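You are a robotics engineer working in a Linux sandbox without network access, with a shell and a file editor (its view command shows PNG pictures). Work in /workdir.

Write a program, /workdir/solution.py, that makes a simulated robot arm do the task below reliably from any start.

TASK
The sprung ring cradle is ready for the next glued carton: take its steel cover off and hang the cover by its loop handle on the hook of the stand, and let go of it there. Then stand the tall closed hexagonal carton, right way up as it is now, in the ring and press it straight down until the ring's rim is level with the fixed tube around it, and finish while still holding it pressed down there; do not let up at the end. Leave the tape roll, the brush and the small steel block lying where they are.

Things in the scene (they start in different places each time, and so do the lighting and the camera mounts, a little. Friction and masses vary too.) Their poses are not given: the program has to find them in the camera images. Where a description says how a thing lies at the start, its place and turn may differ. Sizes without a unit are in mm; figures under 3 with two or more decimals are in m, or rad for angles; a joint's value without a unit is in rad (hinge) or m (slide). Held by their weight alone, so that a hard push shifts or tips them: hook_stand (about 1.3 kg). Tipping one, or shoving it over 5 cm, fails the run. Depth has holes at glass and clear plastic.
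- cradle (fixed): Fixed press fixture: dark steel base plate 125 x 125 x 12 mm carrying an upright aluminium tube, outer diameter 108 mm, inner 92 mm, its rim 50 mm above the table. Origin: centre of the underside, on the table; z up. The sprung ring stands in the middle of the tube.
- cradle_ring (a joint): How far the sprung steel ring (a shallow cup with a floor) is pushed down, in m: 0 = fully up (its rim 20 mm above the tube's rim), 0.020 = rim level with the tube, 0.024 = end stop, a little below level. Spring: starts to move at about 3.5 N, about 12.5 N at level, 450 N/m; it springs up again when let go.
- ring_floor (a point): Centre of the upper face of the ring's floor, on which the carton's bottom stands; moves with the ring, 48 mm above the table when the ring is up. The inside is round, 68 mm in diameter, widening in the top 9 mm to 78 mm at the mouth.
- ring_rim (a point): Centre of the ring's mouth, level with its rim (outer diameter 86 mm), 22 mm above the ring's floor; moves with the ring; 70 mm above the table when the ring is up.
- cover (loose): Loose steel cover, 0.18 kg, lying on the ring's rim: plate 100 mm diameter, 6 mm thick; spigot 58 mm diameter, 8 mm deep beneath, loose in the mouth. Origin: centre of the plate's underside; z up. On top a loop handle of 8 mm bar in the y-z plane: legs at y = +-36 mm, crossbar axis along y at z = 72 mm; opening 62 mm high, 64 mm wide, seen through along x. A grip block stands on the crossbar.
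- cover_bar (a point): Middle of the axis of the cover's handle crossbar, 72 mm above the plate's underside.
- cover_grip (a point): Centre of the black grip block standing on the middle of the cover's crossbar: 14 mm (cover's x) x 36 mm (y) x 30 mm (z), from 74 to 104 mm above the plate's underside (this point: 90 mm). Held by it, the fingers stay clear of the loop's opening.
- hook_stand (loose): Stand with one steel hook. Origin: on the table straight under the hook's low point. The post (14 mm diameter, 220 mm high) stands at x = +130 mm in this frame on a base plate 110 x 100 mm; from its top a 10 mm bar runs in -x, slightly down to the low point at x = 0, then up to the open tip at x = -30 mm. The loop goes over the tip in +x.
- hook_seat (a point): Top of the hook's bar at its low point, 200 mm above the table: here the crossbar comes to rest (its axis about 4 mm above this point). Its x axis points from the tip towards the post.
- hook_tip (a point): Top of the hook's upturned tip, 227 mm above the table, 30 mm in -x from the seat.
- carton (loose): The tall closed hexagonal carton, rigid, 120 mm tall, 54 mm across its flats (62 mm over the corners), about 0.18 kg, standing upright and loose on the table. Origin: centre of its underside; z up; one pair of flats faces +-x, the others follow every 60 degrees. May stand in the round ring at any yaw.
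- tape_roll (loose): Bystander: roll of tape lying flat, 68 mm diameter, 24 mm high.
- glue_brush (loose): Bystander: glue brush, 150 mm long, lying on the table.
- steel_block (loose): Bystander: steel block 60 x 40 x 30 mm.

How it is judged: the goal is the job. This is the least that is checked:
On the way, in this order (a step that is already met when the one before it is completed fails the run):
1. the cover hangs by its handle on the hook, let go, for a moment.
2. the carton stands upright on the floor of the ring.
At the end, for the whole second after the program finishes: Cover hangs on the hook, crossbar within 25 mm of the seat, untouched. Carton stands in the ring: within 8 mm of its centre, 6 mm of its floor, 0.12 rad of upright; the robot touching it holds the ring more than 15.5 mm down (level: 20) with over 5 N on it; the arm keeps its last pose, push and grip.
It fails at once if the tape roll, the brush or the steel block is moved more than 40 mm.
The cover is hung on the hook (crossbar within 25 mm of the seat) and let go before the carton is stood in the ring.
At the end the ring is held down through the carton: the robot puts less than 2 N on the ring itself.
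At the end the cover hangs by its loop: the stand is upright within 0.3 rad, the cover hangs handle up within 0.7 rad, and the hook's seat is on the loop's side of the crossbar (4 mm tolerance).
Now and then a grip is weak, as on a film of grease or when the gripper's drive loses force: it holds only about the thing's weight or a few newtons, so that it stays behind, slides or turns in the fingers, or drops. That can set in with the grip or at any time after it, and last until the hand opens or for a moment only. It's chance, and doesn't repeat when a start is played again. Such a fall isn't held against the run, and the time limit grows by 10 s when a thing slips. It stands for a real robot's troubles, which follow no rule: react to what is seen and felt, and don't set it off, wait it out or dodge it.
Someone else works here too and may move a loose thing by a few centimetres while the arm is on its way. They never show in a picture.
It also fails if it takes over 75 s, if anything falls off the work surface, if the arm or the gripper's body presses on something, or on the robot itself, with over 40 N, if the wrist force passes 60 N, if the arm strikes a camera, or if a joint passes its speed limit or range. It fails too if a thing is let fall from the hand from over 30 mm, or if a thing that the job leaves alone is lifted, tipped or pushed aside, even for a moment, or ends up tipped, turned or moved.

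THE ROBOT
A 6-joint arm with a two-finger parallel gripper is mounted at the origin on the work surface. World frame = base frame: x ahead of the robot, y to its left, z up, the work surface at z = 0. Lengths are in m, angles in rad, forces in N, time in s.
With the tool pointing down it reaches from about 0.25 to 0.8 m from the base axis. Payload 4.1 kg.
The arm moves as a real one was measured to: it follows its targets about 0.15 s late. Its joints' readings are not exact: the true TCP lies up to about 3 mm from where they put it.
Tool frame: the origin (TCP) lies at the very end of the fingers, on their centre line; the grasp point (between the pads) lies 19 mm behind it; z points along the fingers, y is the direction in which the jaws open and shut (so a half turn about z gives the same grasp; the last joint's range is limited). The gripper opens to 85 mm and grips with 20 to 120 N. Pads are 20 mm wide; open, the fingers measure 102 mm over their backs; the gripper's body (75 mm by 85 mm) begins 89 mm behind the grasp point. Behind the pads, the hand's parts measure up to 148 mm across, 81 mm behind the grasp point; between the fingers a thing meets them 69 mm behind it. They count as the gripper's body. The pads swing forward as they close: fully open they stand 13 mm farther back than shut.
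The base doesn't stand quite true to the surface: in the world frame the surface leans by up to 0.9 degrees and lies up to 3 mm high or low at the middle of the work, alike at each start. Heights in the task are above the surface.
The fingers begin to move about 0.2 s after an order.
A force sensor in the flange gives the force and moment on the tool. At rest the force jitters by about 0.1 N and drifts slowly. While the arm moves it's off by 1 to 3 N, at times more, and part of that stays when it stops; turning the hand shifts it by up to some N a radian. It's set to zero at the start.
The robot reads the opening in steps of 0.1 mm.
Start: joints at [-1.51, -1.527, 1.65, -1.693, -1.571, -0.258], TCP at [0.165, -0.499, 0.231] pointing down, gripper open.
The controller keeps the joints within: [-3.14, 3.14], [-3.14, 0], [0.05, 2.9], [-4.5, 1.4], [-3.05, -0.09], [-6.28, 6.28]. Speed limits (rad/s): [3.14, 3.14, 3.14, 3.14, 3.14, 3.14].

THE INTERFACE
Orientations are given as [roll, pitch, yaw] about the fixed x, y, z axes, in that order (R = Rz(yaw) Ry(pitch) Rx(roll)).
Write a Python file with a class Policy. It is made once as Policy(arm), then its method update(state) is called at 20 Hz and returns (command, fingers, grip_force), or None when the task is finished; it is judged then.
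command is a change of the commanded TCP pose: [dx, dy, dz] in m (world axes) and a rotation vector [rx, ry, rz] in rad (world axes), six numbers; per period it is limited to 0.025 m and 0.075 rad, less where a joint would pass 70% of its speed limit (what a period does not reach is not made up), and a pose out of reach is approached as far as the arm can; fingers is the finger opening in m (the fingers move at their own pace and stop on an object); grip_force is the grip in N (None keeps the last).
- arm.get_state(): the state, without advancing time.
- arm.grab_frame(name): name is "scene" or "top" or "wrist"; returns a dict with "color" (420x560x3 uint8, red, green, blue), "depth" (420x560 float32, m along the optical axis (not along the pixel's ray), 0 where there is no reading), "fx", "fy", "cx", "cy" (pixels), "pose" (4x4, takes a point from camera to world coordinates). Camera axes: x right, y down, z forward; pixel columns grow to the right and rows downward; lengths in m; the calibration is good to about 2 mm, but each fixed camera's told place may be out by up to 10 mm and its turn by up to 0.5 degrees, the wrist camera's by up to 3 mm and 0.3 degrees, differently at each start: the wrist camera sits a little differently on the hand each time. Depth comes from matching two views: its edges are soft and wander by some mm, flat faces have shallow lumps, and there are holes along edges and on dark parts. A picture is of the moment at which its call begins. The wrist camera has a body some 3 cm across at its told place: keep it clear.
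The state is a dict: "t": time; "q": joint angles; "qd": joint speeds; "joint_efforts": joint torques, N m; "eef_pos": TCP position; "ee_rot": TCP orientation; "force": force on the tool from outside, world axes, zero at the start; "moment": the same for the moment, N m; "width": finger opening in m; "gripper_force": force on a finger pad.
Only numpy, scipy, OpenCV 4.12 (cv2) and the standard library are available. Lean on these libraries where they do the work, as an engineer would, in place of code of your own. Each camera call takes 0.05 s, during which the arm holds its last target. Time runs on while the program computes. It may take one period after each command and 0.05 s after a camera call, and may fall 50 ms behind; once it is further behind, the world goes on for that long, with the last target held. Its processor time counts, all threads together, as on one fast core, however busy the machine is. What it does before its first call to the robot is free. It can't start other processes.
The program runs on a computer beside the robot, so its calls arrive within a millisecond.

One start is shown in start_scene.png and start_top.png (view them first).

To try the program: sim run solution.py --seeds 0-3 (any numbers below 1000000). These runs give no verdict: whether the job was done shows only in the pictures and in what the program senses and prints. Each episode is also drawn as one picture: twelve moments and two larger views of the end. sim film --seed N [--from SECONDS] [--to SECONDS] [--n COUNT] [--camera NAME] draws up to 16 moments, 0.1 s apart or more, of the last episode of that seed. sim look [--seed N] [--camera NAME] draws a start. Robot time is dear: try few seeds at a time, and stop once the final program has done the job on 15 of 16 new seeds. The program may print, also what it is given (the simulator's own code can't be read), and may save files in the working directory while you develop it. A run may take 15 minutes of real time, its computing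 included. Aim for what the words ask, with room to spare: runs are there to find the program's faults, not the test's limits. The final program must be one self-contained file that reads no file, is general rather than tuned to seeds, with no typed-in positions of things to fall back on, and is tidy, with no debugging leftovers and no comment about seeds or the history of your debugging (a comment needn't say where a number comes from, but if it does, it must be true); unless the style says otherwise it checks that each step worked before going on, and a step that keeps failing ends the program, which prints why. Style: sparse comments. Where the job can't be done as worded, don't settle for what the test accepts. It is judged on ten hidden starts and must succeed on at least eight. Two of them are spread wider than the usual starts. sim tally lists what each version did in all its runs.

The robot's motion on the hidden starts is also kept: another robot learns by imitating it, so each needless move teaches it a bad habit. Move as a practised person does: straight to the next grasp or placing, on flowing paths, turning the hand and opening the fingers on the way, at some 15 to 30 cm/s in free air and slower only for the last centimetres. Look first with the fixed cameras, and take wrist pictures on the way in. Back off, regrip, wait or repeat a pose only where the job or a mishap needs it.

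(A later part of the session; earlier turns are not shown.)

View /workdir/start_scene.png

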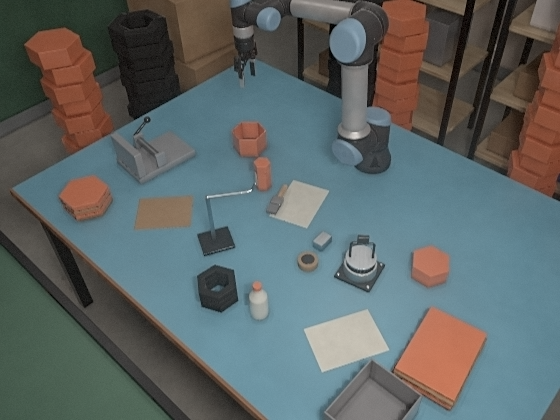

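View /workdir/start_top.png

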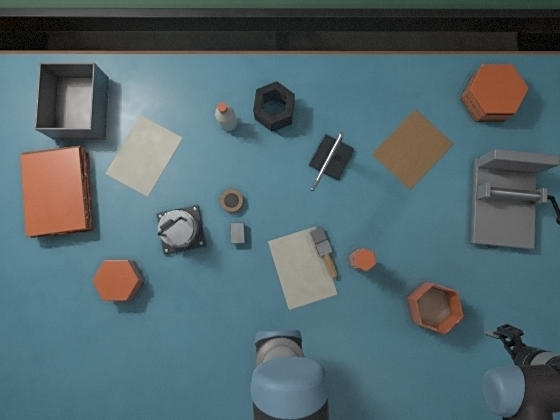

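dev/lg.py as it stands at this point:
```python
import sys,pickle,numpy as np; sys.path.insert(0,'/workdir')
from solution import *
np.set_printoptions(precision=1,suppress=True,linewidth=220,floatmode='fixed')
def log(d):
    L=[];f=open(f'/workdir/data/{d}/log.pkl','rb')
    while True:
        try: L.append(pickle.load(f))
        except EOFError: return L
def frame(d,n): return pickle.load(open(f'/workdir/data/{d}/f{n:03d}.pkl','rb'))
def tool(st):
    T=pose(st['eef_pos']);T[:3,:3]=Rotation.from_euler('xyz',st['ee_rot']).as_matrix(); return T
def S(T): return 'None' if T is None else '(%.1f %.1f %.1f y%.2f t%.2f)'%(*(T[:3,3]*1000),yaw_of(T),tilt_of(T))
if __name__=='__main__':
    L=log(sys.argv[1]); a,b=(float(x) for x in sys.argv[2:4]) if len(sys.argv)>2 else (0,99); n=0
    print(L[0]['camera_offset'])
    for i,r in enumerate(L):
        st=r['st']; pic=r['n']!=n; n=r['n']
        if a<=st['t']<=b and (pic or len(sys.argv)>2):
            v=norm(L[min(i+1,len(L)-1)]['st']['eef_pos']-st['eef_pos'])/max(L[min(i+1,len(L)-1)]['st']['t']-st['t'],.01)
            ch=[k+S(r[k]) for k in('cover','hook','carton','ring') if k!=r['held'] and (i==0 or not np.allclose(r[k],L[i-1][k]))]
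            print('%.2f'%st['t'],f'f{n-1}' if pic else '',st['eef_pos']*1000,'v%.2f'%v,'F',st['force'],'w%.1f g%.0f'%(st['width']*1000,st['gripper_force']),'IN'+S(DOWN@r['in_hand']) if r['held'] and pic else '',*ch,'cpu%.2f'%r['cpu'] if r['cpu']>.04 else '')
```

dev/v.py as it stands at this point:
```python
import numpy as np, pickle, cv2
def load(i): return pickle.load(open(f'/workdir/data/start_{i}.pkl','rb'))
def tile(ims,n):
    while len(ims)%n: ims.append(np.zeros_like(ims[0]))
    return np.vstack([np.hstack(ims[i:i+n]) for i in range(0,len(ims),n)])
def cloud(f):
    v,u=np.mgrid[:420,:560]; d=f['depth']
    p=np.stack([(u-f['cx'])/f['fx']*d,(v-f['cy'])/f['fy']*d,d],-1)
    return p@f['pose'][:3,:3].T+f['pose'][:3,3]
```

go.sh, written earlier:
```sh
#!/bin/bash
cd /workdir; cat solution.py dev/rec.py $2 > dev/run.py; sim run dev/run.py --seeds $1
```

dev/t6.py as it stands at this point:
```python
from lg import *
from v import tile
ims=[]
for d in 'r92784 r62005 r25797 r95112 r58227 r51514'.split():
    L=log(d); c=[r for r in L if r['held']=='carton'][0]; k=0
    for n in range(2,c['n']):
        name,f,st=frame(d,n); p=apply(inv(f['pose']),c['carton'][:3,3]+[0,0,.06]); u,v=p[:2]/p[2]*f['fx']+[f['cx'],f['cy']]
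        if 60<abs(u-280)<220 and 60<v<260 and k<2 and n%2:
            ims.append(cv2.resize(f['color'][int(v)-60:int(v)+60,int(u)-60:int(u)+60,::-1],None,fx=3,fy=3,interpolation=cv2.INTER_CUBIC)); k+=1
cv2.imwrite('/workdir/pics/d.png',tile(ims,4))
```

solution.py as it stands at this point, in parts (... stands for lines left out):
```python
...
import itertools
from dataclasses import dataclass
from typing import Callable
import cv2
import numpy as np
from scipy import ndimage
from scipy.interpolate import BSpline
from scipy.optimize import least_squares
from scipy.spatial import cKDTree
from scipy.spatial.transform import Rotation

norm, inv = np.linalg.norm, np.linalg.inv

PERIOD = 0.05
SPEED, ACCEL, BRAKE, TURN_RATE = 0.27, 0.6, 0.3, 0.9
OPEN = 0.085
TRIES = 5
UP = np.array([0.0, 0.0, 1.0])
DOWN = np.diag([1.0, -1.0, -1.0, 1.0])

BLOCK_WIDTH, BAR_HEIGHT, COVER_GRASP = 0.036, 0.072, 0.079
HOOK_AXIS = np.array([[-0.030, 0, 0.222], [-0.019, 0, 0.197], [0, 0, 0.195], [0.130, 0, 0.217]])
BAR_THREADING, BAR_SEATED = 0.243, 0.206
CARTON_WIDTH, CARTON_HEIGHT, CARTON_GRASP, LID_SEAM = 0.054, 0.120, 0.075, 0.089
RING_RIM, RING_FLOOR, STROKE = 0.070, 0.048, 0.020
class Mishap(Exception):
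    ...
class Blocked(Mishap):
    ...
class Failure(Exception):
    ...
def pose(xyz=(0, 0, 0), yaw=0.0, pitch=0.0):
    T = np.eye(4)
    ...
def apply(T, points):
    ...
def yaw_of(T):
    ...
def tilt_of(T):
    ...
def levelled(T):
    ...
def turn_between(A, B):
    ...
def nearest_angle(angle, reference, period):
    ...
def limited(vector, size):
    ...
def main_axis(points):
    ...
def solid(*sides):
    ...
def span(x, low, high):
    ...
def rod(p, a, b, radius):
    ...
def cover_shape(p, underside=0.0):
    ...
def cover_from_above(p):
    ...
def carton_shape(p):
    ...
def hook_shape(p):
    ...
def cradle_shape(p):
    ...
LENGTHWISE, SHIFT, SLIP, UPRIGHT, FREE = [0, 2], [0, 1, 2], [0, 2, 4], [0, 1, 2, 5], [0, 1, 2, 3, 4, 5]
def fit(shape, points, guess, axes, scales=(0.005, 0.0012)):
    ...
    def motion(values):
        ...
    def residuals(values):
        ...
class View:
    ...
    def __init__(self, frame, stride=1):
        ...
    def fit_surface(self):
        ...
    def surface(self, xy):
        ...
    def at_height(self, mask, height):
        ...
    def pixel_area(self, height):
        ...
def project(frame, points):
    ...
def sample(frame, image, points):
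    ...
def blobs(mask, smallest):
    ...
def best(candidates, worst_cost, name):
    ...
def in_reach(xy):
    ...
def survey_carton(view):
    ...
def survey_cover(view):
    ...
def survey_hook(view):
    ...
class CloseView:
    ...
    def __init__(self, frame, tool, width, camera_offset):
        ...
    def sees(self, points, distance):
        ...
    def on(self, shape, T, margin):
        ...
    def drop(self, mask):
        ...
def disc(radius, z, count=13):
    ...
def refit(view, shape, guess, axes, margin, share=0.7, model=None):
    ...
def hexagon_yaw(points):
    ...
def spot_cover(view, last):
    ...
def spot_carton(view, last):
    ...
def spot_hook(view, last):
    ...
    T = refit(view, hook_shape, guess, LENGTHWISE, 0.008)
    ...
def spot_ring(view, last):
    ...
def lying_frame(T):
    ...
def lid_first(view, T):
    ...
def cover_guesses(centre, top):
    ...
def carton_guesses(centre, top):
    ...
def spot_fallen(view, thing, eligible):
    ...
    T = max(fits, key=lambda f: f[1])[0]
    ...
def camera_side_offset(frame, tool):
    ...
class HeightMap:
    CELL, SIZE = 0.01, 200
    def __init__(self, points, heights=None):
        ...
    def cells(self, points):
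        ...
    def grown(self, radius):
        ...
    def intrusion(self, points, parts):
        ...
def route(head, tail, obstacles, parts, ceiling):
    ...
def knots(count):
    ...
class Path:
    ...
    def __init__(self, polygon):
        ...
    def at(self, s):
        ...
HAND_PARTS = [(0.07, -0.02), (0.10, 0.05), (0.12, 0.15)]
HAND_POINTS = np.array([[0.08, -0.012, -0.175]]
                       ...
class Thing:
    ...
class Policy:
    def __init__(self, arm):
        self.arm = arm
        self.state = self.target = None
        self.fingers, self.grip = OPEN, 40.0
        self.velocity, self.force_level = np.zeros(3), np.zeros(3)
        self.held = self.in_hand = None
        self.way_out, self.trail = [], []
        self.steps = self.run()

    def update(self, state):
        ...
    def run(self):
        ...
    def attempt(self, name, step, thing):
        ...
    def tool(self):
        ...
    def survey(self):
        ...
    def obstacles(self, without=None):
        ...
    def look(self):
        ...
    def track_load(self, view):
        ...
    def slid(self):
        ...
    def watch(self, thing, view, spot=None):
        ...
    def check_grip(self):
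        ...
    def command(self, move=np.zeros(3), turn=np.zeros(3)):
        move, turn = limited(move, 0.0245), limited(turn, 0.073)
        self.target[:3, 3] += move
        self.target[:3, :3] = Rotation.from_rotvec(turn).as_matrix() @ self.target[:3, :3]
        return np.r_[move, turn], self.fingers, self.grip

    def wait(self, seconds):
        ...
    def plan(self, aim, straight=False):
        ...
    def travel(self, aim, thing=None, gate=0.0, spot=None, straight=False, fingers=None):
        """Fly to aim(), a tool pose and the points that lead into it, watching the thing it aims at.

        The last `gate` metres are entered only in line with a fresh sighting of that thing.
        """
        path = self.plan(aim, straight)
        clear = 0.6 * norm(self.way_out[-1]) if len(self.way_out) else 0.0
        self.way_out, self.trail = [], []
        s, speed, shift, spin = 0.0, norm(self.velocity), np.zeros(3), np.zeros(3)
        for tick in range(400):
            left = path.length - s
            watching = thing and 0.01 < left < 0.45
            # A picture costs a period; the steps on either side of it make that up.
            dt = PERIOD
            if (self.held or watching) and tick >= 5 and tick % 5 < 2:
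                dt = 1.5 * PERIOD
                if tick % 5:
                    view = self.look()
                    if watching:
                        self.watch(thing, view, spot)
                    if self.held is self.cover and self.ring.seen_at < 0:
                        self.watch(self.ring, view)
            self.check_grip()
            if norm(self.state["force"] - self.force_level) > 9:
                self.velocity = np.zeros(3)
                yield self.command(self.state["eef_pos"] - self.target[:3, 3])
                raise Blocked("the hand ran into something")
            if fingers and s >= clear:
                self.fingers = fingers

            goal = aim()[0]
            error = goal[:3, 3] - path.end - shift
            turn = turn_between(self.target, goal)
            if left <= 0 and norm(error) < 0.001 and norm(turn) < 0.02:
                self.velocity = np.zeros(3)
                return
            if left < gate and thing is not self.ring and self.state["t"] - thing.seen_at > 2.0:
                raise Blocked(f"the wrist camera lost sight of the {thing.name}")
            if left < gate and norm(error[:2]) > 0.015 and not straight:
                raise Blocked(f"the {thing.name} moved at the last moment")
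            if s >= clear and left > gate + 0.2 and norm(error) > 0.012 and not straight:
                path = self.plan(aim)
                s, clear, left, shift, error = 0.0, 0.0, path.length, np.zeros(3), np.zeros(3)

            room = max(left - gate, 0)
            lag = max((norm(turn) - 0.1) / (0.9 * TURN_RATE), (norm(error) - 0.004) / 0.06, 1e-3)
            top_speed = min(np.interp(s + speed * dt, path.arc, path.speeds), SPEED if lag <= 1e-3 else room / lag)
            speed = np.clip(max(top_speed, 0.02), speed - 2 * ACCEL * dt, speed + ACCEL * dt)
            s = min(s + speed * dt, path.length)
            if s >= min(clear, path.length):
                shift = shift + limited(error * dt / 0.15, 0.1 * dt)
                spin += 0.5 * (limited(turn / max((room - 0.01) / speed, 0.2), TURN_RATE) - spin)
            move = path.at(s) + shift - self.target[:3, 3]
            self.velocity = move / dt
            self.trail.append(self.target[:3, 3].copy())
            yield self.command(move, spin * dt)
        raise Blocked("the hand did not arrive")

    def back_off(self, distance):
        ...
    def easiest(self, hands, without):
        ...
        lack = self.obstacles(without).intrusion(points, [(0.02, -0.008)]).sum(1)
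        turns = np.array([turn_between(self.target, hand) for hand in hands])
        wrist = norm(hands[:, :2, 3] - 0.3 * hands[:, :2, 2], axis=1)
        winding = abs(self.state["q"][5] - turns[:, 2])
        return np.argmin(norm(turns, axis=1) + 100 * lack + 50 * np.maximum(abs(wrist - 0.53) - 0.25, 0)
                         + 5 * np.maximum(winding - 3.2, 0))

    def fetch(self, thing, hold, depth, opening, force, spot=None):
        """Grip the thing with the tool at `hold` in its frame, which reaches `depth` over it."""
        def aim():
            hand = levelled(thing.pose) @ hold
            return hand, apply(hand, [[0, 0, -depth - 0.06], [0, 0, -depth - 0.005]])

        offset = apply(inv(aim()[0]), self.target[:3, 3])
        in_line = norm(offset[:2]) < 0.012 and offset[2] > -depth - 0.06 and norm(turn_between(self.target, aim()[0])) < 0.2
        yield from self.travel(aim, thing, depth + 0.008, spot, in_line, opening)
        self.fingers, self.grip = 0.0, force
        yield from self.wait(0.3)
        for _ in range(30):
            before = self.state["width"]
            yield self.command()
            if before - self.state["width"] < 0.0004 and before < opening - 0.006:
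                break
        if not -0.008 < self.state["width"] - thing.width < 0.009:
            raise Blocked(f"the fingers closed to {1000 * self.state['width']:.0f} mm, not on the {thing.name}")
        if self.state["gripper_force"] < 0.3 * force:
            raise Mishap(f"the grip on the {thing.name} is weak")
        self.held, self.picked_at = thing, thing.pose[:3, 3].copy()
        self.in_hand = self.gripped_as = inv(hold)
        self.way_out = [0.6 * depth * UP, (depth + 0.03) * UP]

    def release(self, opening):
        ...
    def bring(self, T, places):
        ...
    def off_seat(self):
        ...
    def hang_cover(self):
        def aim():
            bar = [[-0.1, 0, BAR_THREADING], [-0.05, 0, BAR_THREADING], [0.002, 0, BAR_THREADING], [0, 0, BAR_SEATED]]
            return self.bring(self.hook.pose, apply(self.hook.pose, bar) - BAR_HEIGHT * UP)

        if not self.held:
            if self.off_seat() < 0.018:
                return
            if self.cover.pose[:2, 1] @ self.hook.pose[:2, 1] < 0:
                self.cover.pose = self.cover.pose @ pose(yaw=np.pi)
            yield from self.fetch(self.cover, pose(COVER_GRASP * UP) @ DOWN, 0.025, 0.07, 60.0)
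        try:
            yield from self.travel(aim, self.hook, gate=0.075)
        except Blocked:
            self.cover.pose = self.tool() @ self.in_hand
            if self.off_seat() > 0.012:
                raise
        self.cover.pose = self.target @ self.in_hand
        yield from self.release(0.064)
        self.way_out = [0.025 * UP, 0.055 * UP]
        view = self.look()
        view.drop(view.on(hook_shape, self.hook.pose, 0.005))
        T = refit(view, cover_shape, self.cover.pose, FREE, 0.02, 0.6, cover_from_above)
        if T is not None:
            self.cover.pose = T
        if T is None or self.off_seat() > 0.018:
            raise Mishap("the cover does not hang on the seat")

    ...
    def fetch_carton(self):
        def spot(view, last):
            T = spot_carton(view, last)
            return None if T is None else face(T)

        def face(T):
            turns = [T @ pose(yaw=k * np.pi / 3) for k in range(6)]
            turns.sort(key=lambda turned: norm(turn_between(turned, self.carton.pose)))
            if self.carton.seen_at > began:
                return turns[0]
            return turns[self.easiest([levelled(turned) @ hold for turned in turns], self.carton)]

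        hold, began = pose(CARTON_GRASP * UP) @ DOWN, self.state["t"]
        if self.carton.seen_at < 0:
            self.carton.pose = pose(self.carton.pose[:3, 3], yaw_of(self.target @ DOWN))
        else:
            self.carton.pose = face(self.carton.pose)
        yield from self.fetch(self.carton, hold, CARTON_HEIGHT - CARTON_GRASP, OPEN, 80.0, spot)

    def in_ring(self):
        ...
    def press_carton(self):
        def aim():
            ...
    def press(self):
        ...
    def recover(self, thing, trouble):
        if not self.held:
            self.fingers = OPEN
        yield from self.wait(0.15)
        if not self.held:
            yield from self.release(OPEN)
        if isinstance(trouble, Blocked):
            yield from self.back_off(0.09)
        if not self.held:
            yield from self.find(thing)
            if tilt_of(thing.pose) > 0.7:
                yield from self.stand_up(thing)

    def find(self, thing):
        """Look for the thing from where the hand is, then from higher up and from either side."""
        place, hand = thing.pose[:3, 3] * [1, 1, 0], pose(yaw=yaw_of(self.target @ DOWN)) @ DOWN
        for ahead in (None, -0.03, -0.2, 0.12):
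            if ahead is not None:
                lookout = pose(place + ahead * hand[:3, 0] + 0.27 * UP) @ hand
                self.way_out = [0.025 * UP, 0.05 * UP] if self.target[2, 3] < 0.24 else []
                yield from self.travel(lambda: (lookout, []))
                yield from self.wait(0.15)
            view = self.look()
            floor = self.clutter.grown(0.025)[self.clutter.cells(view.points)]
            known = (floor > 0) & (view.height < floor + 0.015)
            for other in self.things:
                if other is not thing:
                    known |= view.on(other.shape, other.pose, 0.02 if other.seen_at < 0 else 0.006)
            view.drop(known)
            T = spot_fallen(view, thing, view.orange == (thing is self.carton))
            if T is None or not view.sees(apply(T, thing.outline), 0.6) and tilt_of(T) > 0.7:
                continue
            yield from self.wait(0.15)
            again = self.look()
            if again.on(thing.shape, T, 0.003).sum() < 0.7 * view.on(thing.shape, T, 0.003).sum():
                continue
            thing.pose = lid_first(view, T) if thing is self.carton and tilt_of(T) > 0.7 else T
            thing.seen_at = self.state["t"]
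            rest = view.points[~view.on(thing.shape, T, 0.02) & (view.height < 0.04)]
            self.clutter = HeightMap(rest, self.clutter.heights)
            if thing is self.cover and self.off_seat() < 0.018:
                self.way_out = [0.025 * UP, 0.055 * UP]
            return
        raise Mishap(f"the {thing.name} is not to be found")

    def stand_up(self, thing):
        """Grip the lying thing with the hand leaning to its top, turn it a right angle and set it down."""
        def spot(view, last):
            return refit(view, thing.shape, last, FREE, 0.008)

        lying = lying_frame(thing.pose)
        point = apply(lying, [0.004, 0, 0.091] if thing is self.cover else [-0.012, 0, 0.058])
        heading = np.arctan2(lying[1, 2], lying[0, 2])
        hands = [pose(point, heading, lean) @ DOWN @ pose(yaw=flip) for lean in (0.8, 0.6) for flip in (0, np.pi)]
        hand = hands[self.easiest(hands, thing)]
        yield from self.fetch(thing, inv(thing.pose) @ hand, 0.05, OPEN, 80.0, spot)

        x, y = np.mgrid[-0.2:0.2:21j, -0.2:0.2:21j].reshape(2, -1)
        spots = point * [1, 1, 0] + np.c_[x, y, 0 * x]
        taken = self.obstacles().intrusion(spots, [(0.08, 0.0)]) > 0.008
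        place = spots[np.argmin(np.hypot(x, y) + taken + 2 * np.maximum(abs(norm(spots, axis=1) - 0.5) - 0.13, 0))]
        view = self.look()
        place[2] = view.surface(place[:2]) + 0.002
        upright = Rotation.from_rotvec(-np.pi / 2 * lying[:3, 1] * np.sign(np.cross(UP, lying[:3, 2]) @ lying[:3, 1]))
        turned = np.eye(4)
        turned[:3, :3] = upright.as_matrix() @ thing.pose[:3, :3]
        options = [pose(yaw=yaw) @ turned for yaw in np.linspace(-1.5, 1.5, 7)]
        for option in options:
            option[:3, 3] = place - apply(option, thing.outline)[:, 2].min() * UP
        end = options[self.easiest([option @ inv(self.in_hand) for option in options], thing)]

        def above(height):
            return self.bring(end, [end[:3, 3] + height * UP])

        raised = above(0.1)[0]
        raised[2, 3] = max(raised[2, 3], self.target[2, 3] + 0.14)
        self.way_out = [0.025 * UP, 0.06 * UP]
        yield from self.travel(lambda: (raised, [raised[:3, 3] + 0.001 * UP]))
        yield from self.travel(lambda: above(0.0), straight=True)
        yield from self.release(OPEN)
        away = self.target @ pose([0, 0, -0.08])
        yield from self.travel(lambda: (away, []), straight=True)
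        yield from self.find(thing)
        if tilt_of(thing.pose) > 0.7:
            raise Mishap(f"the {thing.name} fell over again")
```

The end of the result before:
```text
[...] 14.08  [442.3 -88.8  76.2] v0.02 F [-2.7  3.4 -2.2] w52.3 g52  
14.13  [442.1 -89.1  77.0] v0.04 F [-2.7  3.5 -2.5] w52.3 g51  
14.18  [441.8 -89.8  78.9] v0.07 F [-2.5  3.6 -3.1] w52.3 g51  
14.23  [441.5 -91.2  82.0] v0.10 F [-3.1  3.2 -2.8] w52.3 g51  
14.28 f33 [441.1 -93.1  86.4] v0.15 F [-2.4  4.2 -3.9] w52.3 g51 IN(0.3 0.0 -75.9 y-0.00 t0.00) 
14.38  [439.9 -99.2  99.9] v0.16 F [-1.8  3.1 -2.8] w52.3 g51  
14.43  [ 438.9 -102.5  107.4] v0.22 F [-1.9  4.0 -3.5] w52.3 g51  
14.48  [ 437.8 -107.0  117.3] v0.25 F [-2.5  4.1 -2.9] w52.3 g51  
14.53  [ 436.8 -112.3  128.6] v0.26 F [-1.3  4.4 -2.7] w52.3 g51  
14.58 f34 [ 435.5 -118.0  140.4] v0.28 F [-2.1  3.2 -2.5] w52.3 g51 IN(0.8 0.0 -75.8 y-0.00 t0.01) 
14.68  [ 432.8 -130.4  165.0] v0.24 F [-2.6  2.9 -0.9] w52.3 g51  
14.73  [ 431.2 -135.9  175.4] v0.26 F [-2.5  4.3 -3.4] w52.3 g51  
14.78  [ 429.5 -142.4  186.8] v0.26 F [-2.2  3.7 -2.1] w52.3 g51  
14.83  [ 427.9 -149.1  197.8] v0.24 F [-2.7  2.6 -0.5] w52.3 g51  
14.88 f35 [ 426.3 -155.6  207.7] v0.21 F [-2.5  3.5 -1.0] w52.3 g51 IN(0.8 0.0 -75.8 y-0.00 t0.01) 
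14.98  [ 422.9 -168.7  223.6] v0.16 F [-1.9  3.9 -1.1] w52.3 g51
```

```bash
cd /workdir; python3 dev/lg.py r64483 7.7 8.3; python3 dev/lg.py r84678 | tail -12; cat > dev/ed.py <<'E'
s=open('/workdir/solution.py').read()
def sub(a,b,new):
    global s
    assert s.count(a)==1,a
    i=s.index(a); j=s.index(b,i) if b else len(s); s=s[:i]+new+s[j:]
def rep(a,b):
    global s
    assert s.count(a)==1,a; s=s.replace(a,b)
def save(): open('/workdir/solution.py','w').write(s)
E
cd dev; python3 - <<'E'
from ed import *
rep('''            if norm(self.state["force"] - self.force_level) > 9:
''','''            if s < clear:
                self.force_level += 0.4 * (self.state["force"] - self.force_level)
            else:
                self.way_out = []
            if norm(self.state["force"] - self.force_level) > 9:
''')
rep('''        self.way_out, self.trail = [], []
        s, speed''','''        self.trail = []
        s, speed''')
rep('''        self.way_out = [0.6 * depth * UP, (depth + 0.03) * UP]
''','''        self.way_out = [0.6 * depth * UP, (depth + 0.03) * UP]
        self.force_level = self.state["force"].copy()
''')
rep('''            yield from self.fetch(self.cover, pose(COVER_GRASP * UP) @ DOWN, 0.025, 0.07, 60.0)
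''','''            yield from self.fetch(self.cover, pose(COVER_GRASP * UP) @ DOWN, 0.025, 0.07)
            if self.ring.seen_at < 0 and norm(self.picked_at - apply(self.ring.pose, RING_RIM * UP)) < 0.035:
                self.ring.pose = pose(self.picked_at - RING_RIM * UP)
''')
rep('opening, force, spot=None','opening, spot=None')
rep('self.fingers, self.grip = 0.0, force','self.fingers = 0.0')
rep('< 0.3 * force','< 0.3 * GRIP')
rep('self.fingers, self.grip = OPEN, 40.0','self.fingers = OPEN')
rep('self.fingers, self.grip\n','self.fingers, GRIP\n')
rep('OPEN = 0.085','OPEN, GRIP = 0.085, 60.0')
rep('CARTON_GRASP, OPEN, 80.0, spot','CARTON_GRASP, OPEN, spot')
rep('0.05, OPEN, 80.0, spot','0.05, OPEN, spot')
rep('0.02 if other.seen_at < 0 else 0.006','0.025 if other.seen_at < 0 and other is not self.ring else 0.005')
rep('''            view = self.look()
            floor =''','''            view = self.look()
            if ahead is None and norm(thing.pose[:3, 3] - self.picked_at) < 0.01 and tilt_of(thing.pose) < 0.7:
                self.watch(thing, view)
                if thing.seen_at == self.state["t"]:
                    return
            floor =''')
rep('''        self.held = self.in_hand = None
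''','''        self.held = self.in_hand = self.gripped_as = None
        self.picked_at = np.zeros(3)
''')
save()
E
cd ..; dev/go.sh 10-21 | grep -v drawn
```

```text
0.003272093783786262
7.73  [556.7 239.1 145.7] v0.00 F [1.2 5.6 2.5] w32.5 g62  
7.78  [556.7 239.1 145.8] v0.00 F [1.2 5.2 2.2] w32.5 g62  
7.83  [556.7 239.1 145.8] v0.01 F [1.3 5.4 2.2] w32.5 g62  
7.88  [556.6 239.0 146.0] v0.02 F [1.5 5.2 1.6] w32.5 g63  
7.93  [556.5 239.0 147.0] v0.04 F [ 1.6  4.8 -2.2] w34.2 g34  
7.98  [556.4 239.1 148.9] v0.07 F [ 1.6  4.5 -1.2] w35.4 g11  
8.03  [556.4 239.0 152.2] v0.10 F [ 1.2  5.8 -1.8] w35.5 g9  
8.08 f13 [556.4 239.0 157.0] v0.12 F [ 1.4  5.6 -1.5] w35.5 g8  cover(556.6 238.9 67.1 y0.01 t0.00) 
8.18  [556.8 239.1 169.0] v0.08 F [1.9 4.9 0.1] w35.5 g3  
8.23  [556.8 239.1 173.2] v0.06 F [ 1.4  5.9 -0.5] w24.9 g0  
8.28  [556.8 239.1 176.4] v0.05 F [1.1 5.4 0.3] w12.7 g0  
14.28 f33 [441.1 -93.1  86.4] v0.15 F [-2.4  4.2 -3.9] w52.3 g51 IN(0.3 0.0 -75.9 y-0.00 t0.00) 
14.58 f34 [ 435.5 -118.0  140.4] v0.28 F [-2.1  3.2 -2.5] w52.3 g51 IN(0.8 0.0 -75.8 y-0.00 t0.01) 
14.88 f35 [ 426.3 -155.6  207.7] v0.21 F [-2.5  3.5 -1.0] w52.3 g51 IN(0.8 0.0 -75.8 y-0.00 t0.01) 
15.18 f36 [ 416.0 -195.3  237.2] v0.16 F [-2.5  4.3 -0.4] w52.3 g51 IN(0.8 0.0 -75.8 y-0.00 t0.01) 
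15.48 f37 [ 404.7 -241.4  211.6] v0.20 F [-3.1  3.1 -1.1] w52.3 g51 IN(0.7 0.0 -75.9 y-0.00 t0.01) 
15.78 f38 [ 399.0 -263.4  169.7] v0.12 F [-3.5  3.0 -1.3] w52.3 g51 IN(0.6 0.0 -75.9 y-0.00 t0.01) ring(394.4 -271.6 1.5 y-0.00 t0.00) 
16.08 f39 [ 395.9 -268.9  146.6] v0.05 F [-3.0  3.7 -1.3] w52.3 g51 IN(0.7 0.0 -75.9 y-0.00 t0.01) 
16.43 f40 [ 394.3 -271.4  132.8] v0.03 F [-2.9  3.6 -1.6] w52.3 g51 IN(0.4 0.0 -75.9 y-0.00 t0.00) 
16.73 f41 [ 394.4 -271.6  123.1] v0.03 F [-3.9  3.9  3.6] w52.4 g51 IN(0.6 0.0 -75.8 y-0.00 t0.01) 
17.03 f42 [ 394.5 -271.8  113.5] v0.03 F [-3.9  4.6  7.0] w51.2 g90 IN(0.8 0.0 -75.0 y-0.00 t0.01) 
17.33 f43 [ 394.6 -271.8  105.8] v0.00 F [-4.4  4.8 10.2] w51.2 g90 IN(0.7 0.0 -74.8 y-0.00 t0.01) 
17.63 f44 [ 394.6 -271.8  105.2] v0.00 F [-4.3  5.0 11.2] w51.2 g90 IN(0.9 0.0 -75.0 y-0.00 t0.01) 
seed 10: ran (16.01 s, 0.11 s of it while the program computed)
  peaks (forces smoothed over 0.04 s; joint_speed as a share of its limit): {'wrist_N': 10.83, 'joint_speed': 0.21}
  printed:
    dir /workdir/data/r38594
seed 11: ran (18.88 s, 0.08 s of it while the program computed)
  peaks (forces smoothed over 0.04 s; joint_speed as a share of its limit): {'wrist_N': 10.74, 'joint_speed': 0.42}
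  printed:
    dir /workdir/data/r61408
    5.9 s, hanging the cover: the hook moved at the last moment
seed 12: ran (18.48 s, 0.08 s of it while the program computed)
  peaks (forces smoothed over 0.04 s; joint_speed as a share of its limit): {'wrist_N': 10.33, 'joint_speed': 0.37}
  printed:
    dir /workdir/data/r54553
    4.2 s, hanging the cover: the cover stayed behind
seed 13: ran (19.17 s, 0.07 s of it while the program computed)
  peaks (forces smoothed over 0.04 s; joint_speed as a share of its limit): {'wrist_N': 10.84, 'joint_speed': 0.34}; upsets: ['hook_stand was moved 32 mm at 7.6 s']
  printed:
    dir /workdir/data/r03137
seed 14: ran (16.98 s, 0.08 s of it while the program computed)
  peaks (forces smoothed over 0.04 s; joint_speed as a share of its limit): {'wrist_N': 12.75, 'joint_speed': 0.25}
  printed:
    dir /workdir/data/r07428
seed 15: ran (16.78 s, 0.08 s of it while the program computed)
  peaks (forces smoothed over 0.04 s; joint_speed as a share of its limit): {'wrist_N': 11.62, 'joint_speed': 0.35}
  printed:
    dir /workdir/data/r86750
seed 16: ran (20.34 s, 0.09 s of it while the program computed)
  peaks (forces smoothed over 0.04 s; joint_speed as a share of its limit): {'wrist_N': 11.35, 'joint_speed': 0.34}; upsets: ['hook_stand was moved 20 mm at 6.3 s']
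  printed:
    dir /workdir/data/r50213
    6.4 s, hanging the cover: the hook moved at the last moment
    13.5 s, pressing the carton: the carton stayed behind
seed 17: ran (17.39 s, 0.09 s of it while the program computed)
  peaks (forces smoothed over 0.04 s; joint_speed as a share of its limit): {'wrist_N': 10.68, 'joint_speed': 0.38}
  printed:
    dir /workdir/data/r74309
seed 18: ran (17.57 s, 0.07 s of it while the program computed)
  peaks (forces smoothed over 0.04 s; joint_speed as a share of its limit): {'wrist_N': 10.87, 'joint_speed': 0.35}
  printed:
    dir /workdir/data/r28434
seed 19: ran (18.43 s, 0.08 s of it while the program computed)
  peaks (forces smoothed over 0.04 s; joint_speed as a share of its limit): {'wrist_N': 10.76, 'joint_speed': 0.3}
  printed:
    dir /workdir/data/r66997
seed 20: ran (17.42 s, 0.07 s of it while the program computed)
  peaks (forces smoothed over 0.04 s; joint_speed as a share of its limit): {'wrist_N': 10.88, 'joint_speed': 0.3}; upsets: ['hook_stand was moved 26 mm at 6.6 s']
  printed:
    dir /workdir/data/r71921
seed 21: ran (16.97 s, 0.07 s of it while the program computed)
  peaks (forces smoothed over 0.04 s; joint_speed as a share of its limit): {'wrist_N': 10.92, 'joint_speed': 0.21}
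  printed:
    dir /workdir/data/r03367
12 run
```

```bash
cd /workdir; python3 dev/lg.py r61408 | sed -n '2p;12,24p' | cut -c1-250; python3 dev/lg.py r50213 | sed -n '2p;14,24p'| cut -c1-250;  python3 dev/lg.py r03137 | sed -n '2p;18,27p'| cut -c1-250; python3 dev/lg.py r71921 | sed -n '2p;15,24p'| cut -c1-250
cat > dev/paths.py <<'E'
from lg import *
from v import tile
ims=[]
for d in sys.argv[1:]:
    L=log(d); im=np.full((560,640,3),255,'u1'); P=np.array([r['st']['eef_pos'] for r in L]); t=np.array([r['st']['t'] for r in L])
    top=lambda p:(int(320-p[1]*560),int(440-p[0]*560)); side=lambda p:(int(320-p[1]*560),int(500-p[2]*400)-0)
    col={None:(160,160,160),'cover':(255,0,0),'carton':(0,100,255)}
    for i in range(len(L)-1):
        c=col[L[i]['held']]; cv2.line(im,top(P[i]),top(P[i+1]),c,1,cv2.LINE_AA); cv2.line(im,side(P[i]),side(P[i+1]),c,1,cv2.LINE_AA)
        v=lambda i:norm(P[min(i+1,len(P)-1)]-P[i])/max(t[min(i+1,len(P)-1)]-t[i],.01)
        cv2.line(im,(int(t[i]*25),558-int(v(i)*200)),(int(t[i+1]*25),558-int(v(i+1)*200)),c)
    h=L[-1]['hook']; cv2.line(im,top(apply(h,[-.03,0,0])),top(apply(h,[.13,0,0])),(0,0,0),3); cv2.circle(im,top(L[-1]['ring'][:3,3]),30,(0,0,0)); cv2.circle(im,top(L[0]['carton'][:3,3]),17,(0,100,255))
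    cv2.putText(im,d,(5,15),0,.5,0); cv2.rectangle(im,(0,0),(639,559),0); ims.append(im)
cv2.imwrite('/workdir/pics/d.png',tile(ims,3))
E
cd dev; python3 paths.py r38594 r61408 r54553 r03137 r07428 r86750 r50213 r74309 r28434 r66997 r71921 r03367
```

View /workdir/pics/d.png

```text
0.05 f1 [ 164.5 -498.5  231.2] v0.00 F [-0.2  0.1 -0.1] w85.4 g0  cover(450.4 -43.9 70.0 y-0.30 t0.00) hook(513.8 -392.9 0.0 y-0.24 t0.00) carton(385.0 242.0 0.0 y-0.00 t0.00) ring(450.4 -43.9 0.0 y-0.00 t0.00) cpu0.18
4.73 f11 [ 450.8 -109.0  233.2] v0.28 F [ 0.9  2.0 -2.0] w32.5 g62 IN(0.2 0.0 -79.6 y-0.00 t0.00) ring(458.5 -42.4 -2.6 y-0.00 t0.00) 
5.03 f12 [ 441.0 -185.7  253.5] v0.28 F [ 2.2  0.5 -1.0] w32.5 g62 IN(0.7 0.0 -79.6 y-0.00 t0.01) 
5.33 f13 [ 430.5 -265.8  254.7] v0.28 F [ 1.4  1.6 -2.1] w32.5 g62 IN(0.6 0.0 -79.6 y-0.00 t0.01) 
5.63 f14 [ 423.6 -338.9  252.0] v0.17 F [ 1.0  0.9 -2.3] w32.5 g62 IN(0.1 0.0 -79.5 y-0.00 t0.01) 
5.93 f15 [ 442.1 -373.4  250.6] v0.18 F [ 0.6  0.7 -1.4] w32.5 g62 IN(0.8 0.0 -79.7 y-0.00 t0.01) hook(531.0 -398.9 1.8 y-0.18 t0.00) 
7.33 f16 [ 427.1 -346.6  255.8] v0.13 F [ 1.2  1.4 -2.0] w32.5 g62 IN(0.2 0.0 -79.6 y-0.00 t0.01) hook(530.7 -398.5 1.8 y-0.19 t0.00) 
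7.63 f17 [ 436.3 -376.3  253.9] v0.14 F [-0.8  0.9 -1.2] w32.5 g62 IN(0.2 0.0 -79.6 y-0.00 t0.01) hook(531.7 -399.7 1.9 y-0.17 t0.00) 
7.93 f18 [ 486.3 -391.4  252.7] v0.17 F [ 0.6  0.9 -2.0] w32.5 g62 IN(0.9 0.0 -79.6 y-0.00 t0.01) hook(531.0 -399.7 2.2 y-0.17 t0.00) 
8.23 f19 [ 523.2 -398.3  244.1] v0.10 F [ 1.8  0.1 -0.6] w32.5 g62 IN(0.0 0.0 -79.6 y-0.00 t0.01) 
8.53 f20 [ 531.0 -399.6  221.5] v0.04 F [ 1.6  0.5 -1.9] w32.5 g62  cover(531.5 -399.8 136.2 y-0.17 t0.00) 
8.98 f21 [ 531.3 -399.8  215.8] v0.00 F [1.8 0.7 0.6] w60.9 g0  cover(532.2 -401.7 134.7 y-0.16 t0.02) carton(385.0 242.0 0.0 y-0.17 t0.00) 
10.83 f22 [ 466.7 -113.7  255.1] v0.28 F [ 1.7 -0.5  0.3] w85.0 g0  
11.13 f23 [449.0 -35.8 243.8] v0.28 F [ 1.8 -0.3  0.1] w85.0 g0  
0.05 f1 [ 164.5 -498.5  231.2] v0.00 F [-0.1 -0.1 -0.1] w85.4 g0  cover(497.3 -332.5 70.0 y0.51 t0.00) hook(443.4 246.5 -0.0 y0.46 t0.00) carton(568.7 -94.2 0.0 y-0.00 t0.00) ring(497.3 -332.5 0.0 y-0.00 t0.00) cpu0.18
4.94 f13 [ 441.5 -109.9  253.5] v0.28 F [ 4.0  1.4 -2.0] w32.4 g62 IN(0.6 0.0 -79.6 y-0.00 t0.01) 
5.24 f14 [419.7 -32.0 255.4] v0.28 F [ 2.9  1.9 -1.6] w32.4 g62 IN(0.9 0.0 -79.6 y-0.00 t0.01) 
5.54 f15 [397.9  45.9 254.5] v0.28 F [ 3.1  2.5 -2.1] w32.4 g62 IN(0.7 0.0 -79.6 y-0.00 t0.01) hook(442.6 251.7 -5.6 y0.40 t0.00) 
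5.84 f16 [376.1 127.1 249.2] v0.28 F [ 3.6  2.7 -3.0] w32.4 g62 IN(0.9 0.0 -79.6 y-0.00 t0.01) hook(443.3 253.2 -4.7 y0.40 t0.00) 
6.14 f17 [366.5 194.9 246.3] v0.14 F [ 1.6  3.7 -2.5] w32.4 g62 IN(0.8 0.0 -79.6 y-0.00 t0.01) hook(444.3 254.8 -3.8 y0.39 t0.00) 
6.44 f18 [392.8 228.1 246.7] v0.18 F [ 2.8  3.0 -1.9] w32.4 g62 IN(0.9 0.0 -79.6 y-0.00 t0.01) hook(463.2 251.7 -3.6 y0.38 t0.00) 
7.79 f19 [351.9 195.2 248.1] v0.11 F [ 3.5  2.8 -2.4] w32.4 g62 IN(1.0 0.0 -79.6 y-0.00 t0.01) 
8.09 f20 [331.7 208.6 251.5] v0.06 F [ 1.9  3.5 -2.9] w32.4 g62 IN(0.3 0.0 -79.6 y-0.00 t0.00) 
8.39 f21 [366.0 216.5 248.5] v0.23 F [ 1.3  1.7 -1.5] w32.4 g62 IN(0.6 0.0 -79.6 y-0.00 t0.01) hook(463.4 251.6 -3.7 y0.38 t0.00) 
8.69 f22 [426.2 236.6 247.1] v0.16 F [ 4.3  3.3 -2.9] w32.4 g62 IN(1.0 0.0 -79.7 y-0.00 t0.01) hook(464.0 251.7 -3.6 y0.39 t0.00) 
8.99 f23 [458.3 249.4 235.1] v0.10 F [ 3.9  4.0 -1.8] w32.4 g62 IN(0.7 0.0 -79.6 y-0.00 t0.01) 
0.05 f1 [ 164.5 -498.5  231.2] v0.00 F [-0.2 -0.0  0.0] w85.4 g0  cover(534.1 -386.4 70.0 y-0.31 t0.00) hook(456.6 499.0 -0.0 y-0.54 t0.00) carton(667.5 123.1 0.0 y-0.00 t0.00) ring(534.1 -386.4 0.0 y-0.00 t0.00) cpu0.16
5.97 f17 [310.5 108.6 252.6] v0.28 F [ 1.1 -2.5 -0.5] w32.5 g62 IN(0.6 0.0 -79.8 y-0.00 t0.01) 
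6.28 f18 [296.4 187.6 253.9] v0.28 F [ 1.6 -2.3 -1.2] w32.5 g62 IN(0.5 0.0 -79.7 y-0.00 t0.01) 
6.58 f19 [296.6 268.1 254.4] v0.28 F [ 0.9 -3.6 -2.6] w32.5 g62 IN(0.3 0.0 -79.8 y-0.00 t0.01) 
6.88 f20 [310.2 347.7 254.1] v0.28 F [-0.1 -2.2 -2.6] w32.5 g62 IN(0.7 0.0 -79.8 y-0.00 t0.01) hook(447.5 490.6 -7.1 y-0.54 t0.00) 
7.17 f21 [327.6 420.3 248.5] v0.26 F [-0.5 -2.9 -1.3] w32.5 g62 IN(0.2 0.0 -79.8 y-0.00 t0.01) hook(447.9 491.1 -6.4 y-0.53 t0.00) 
7.47 f22 [352.7 490.6 245.4] v0.20 F [ 0.4 -1.9 -0.7] w32.5 g62 IN(0.3 0.0 -79.8 y-0.00 t0.01) hook(448.7 492.1 -5.8 y-0.53 t0.00) 
7.78 f23 [376.1 527.1 244.6] v0.09 F [ 0.9 -0.8 -1.5] w32.5 g62 IN(0.3 0.0 -79.7 y-0.00 t0.01) hook(432.8 466.3 -5.5 y-0.55 t0.00) 
8.07 f24 [390.0 511.5 244.7] v0.11 F [-0.1 -1.3 -2.0] w32.5 g62 IN(-0.0 0.0 -79.7 y-0.00 t0.01) hook(434.0 465.1 -5.4 y-0.54 t0.00) 
8.38 f25 [398.5 488.9 245.1] v0.11 F [-0.8 -0.5 -2.1] w32.5 g62 IN(0.5 0.0 -79.8 y-0.00 t0.01) hook(432.2 465.7 -5.5 y-0.54 t0.00) 
8.68 f26 [424.1 471.1 239.1] v0.11 F [ 1.1 -1.7 -0.6] w32.5 g62 IN(1.0 0.0 -79.8 y-0.00 t0.02) 
0.05 f1 [ 164.5 -498.5  231.1] v0.00 F [-0.1  0.0  0.1] w85.4 g0  cover(475.4 9.4 70.0 y0.32 t0.00) hook(497.7 -380.9 0.0 y0.56 t0.00) carton(593.0 197.6 0.0 y-0.00 t0.00) ring(475.4 9.4 0.0 y-0.00 t0.00) cpu0.17
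5.83 f14 [ 306.3 -230.5  230.9] v0.26 F [-4.3 -4.7 -2.5] w32.5 g62 IN(0.7 0.0 -79.6 y-0.00 t0.00) 
6.12 f15 [ 317.6 -305.4  239.0] v0.28 F [-4.6 -5.5 -2.4] w32.5 g62 IN(0.6 0.0 -79.6 y-0.00 t0.00) 
6.42 f16 [ 362.9 -371.4  245.3] v0.27 F [-4.2 -6.4 -1.9] w32.5 g62 IN(0.7 0.0 -79.6 y-0.00 t0.00) 
6.72 f17 [ 409.8 -415.3  249.3] v0.13 F [-4.2 -7.4 -2.1] w32.5 g62 IN(1.1 0.0 -79.7 y-0.00 t0.00) hook(478.7 -356.8 1.6 y0.61 t0.00) 
7.03 f18 [ 429.6 -407.0  250.9] v0.13 F [-4.3 -8.4 -0.8] w32.5 g62 IN(0.4 0.0 -79.6 y-0.00 t0.01) hook(478.0 -357.3 1.5 y0.61 t0.00) 
7.33 f19 [ 451.6 -376.3  251.8] v0.13 F [-3.8 -7.7 -2.4] w32.5 g62 IN(0.5 0.0 -79.5 y-0.00 t0.00) hook(478.3 -356.7 1.4 y0.61 t0.00) 
7.62 f20 [ 474.2 -359.7  236.6] v0.09 F [-2.4 -7.4 -1.7] w32.5 g62 IN(0.9 0.0 -79.7 y-0.00 t0.00) 
8.28 f21 [ 477.5 -357.3  215.1] v0.00 F [-3.3 -7.1  0.7] w60.9 g0  cover(478.8 -359.0 134.5 y0.57 t0.04) carton(593.0 197.6 0.0 y0.61 t0.00) 
9.88 f22 [ 524.0 -136.5  257.9] v0.28 F [-3.6 -9.5 -0.1] w85.0 g0  
10.18 f23 [540.3 -58.3 246.2] v0.28 F [-4.3 -8.3 -0.2] w85.0 g0
```

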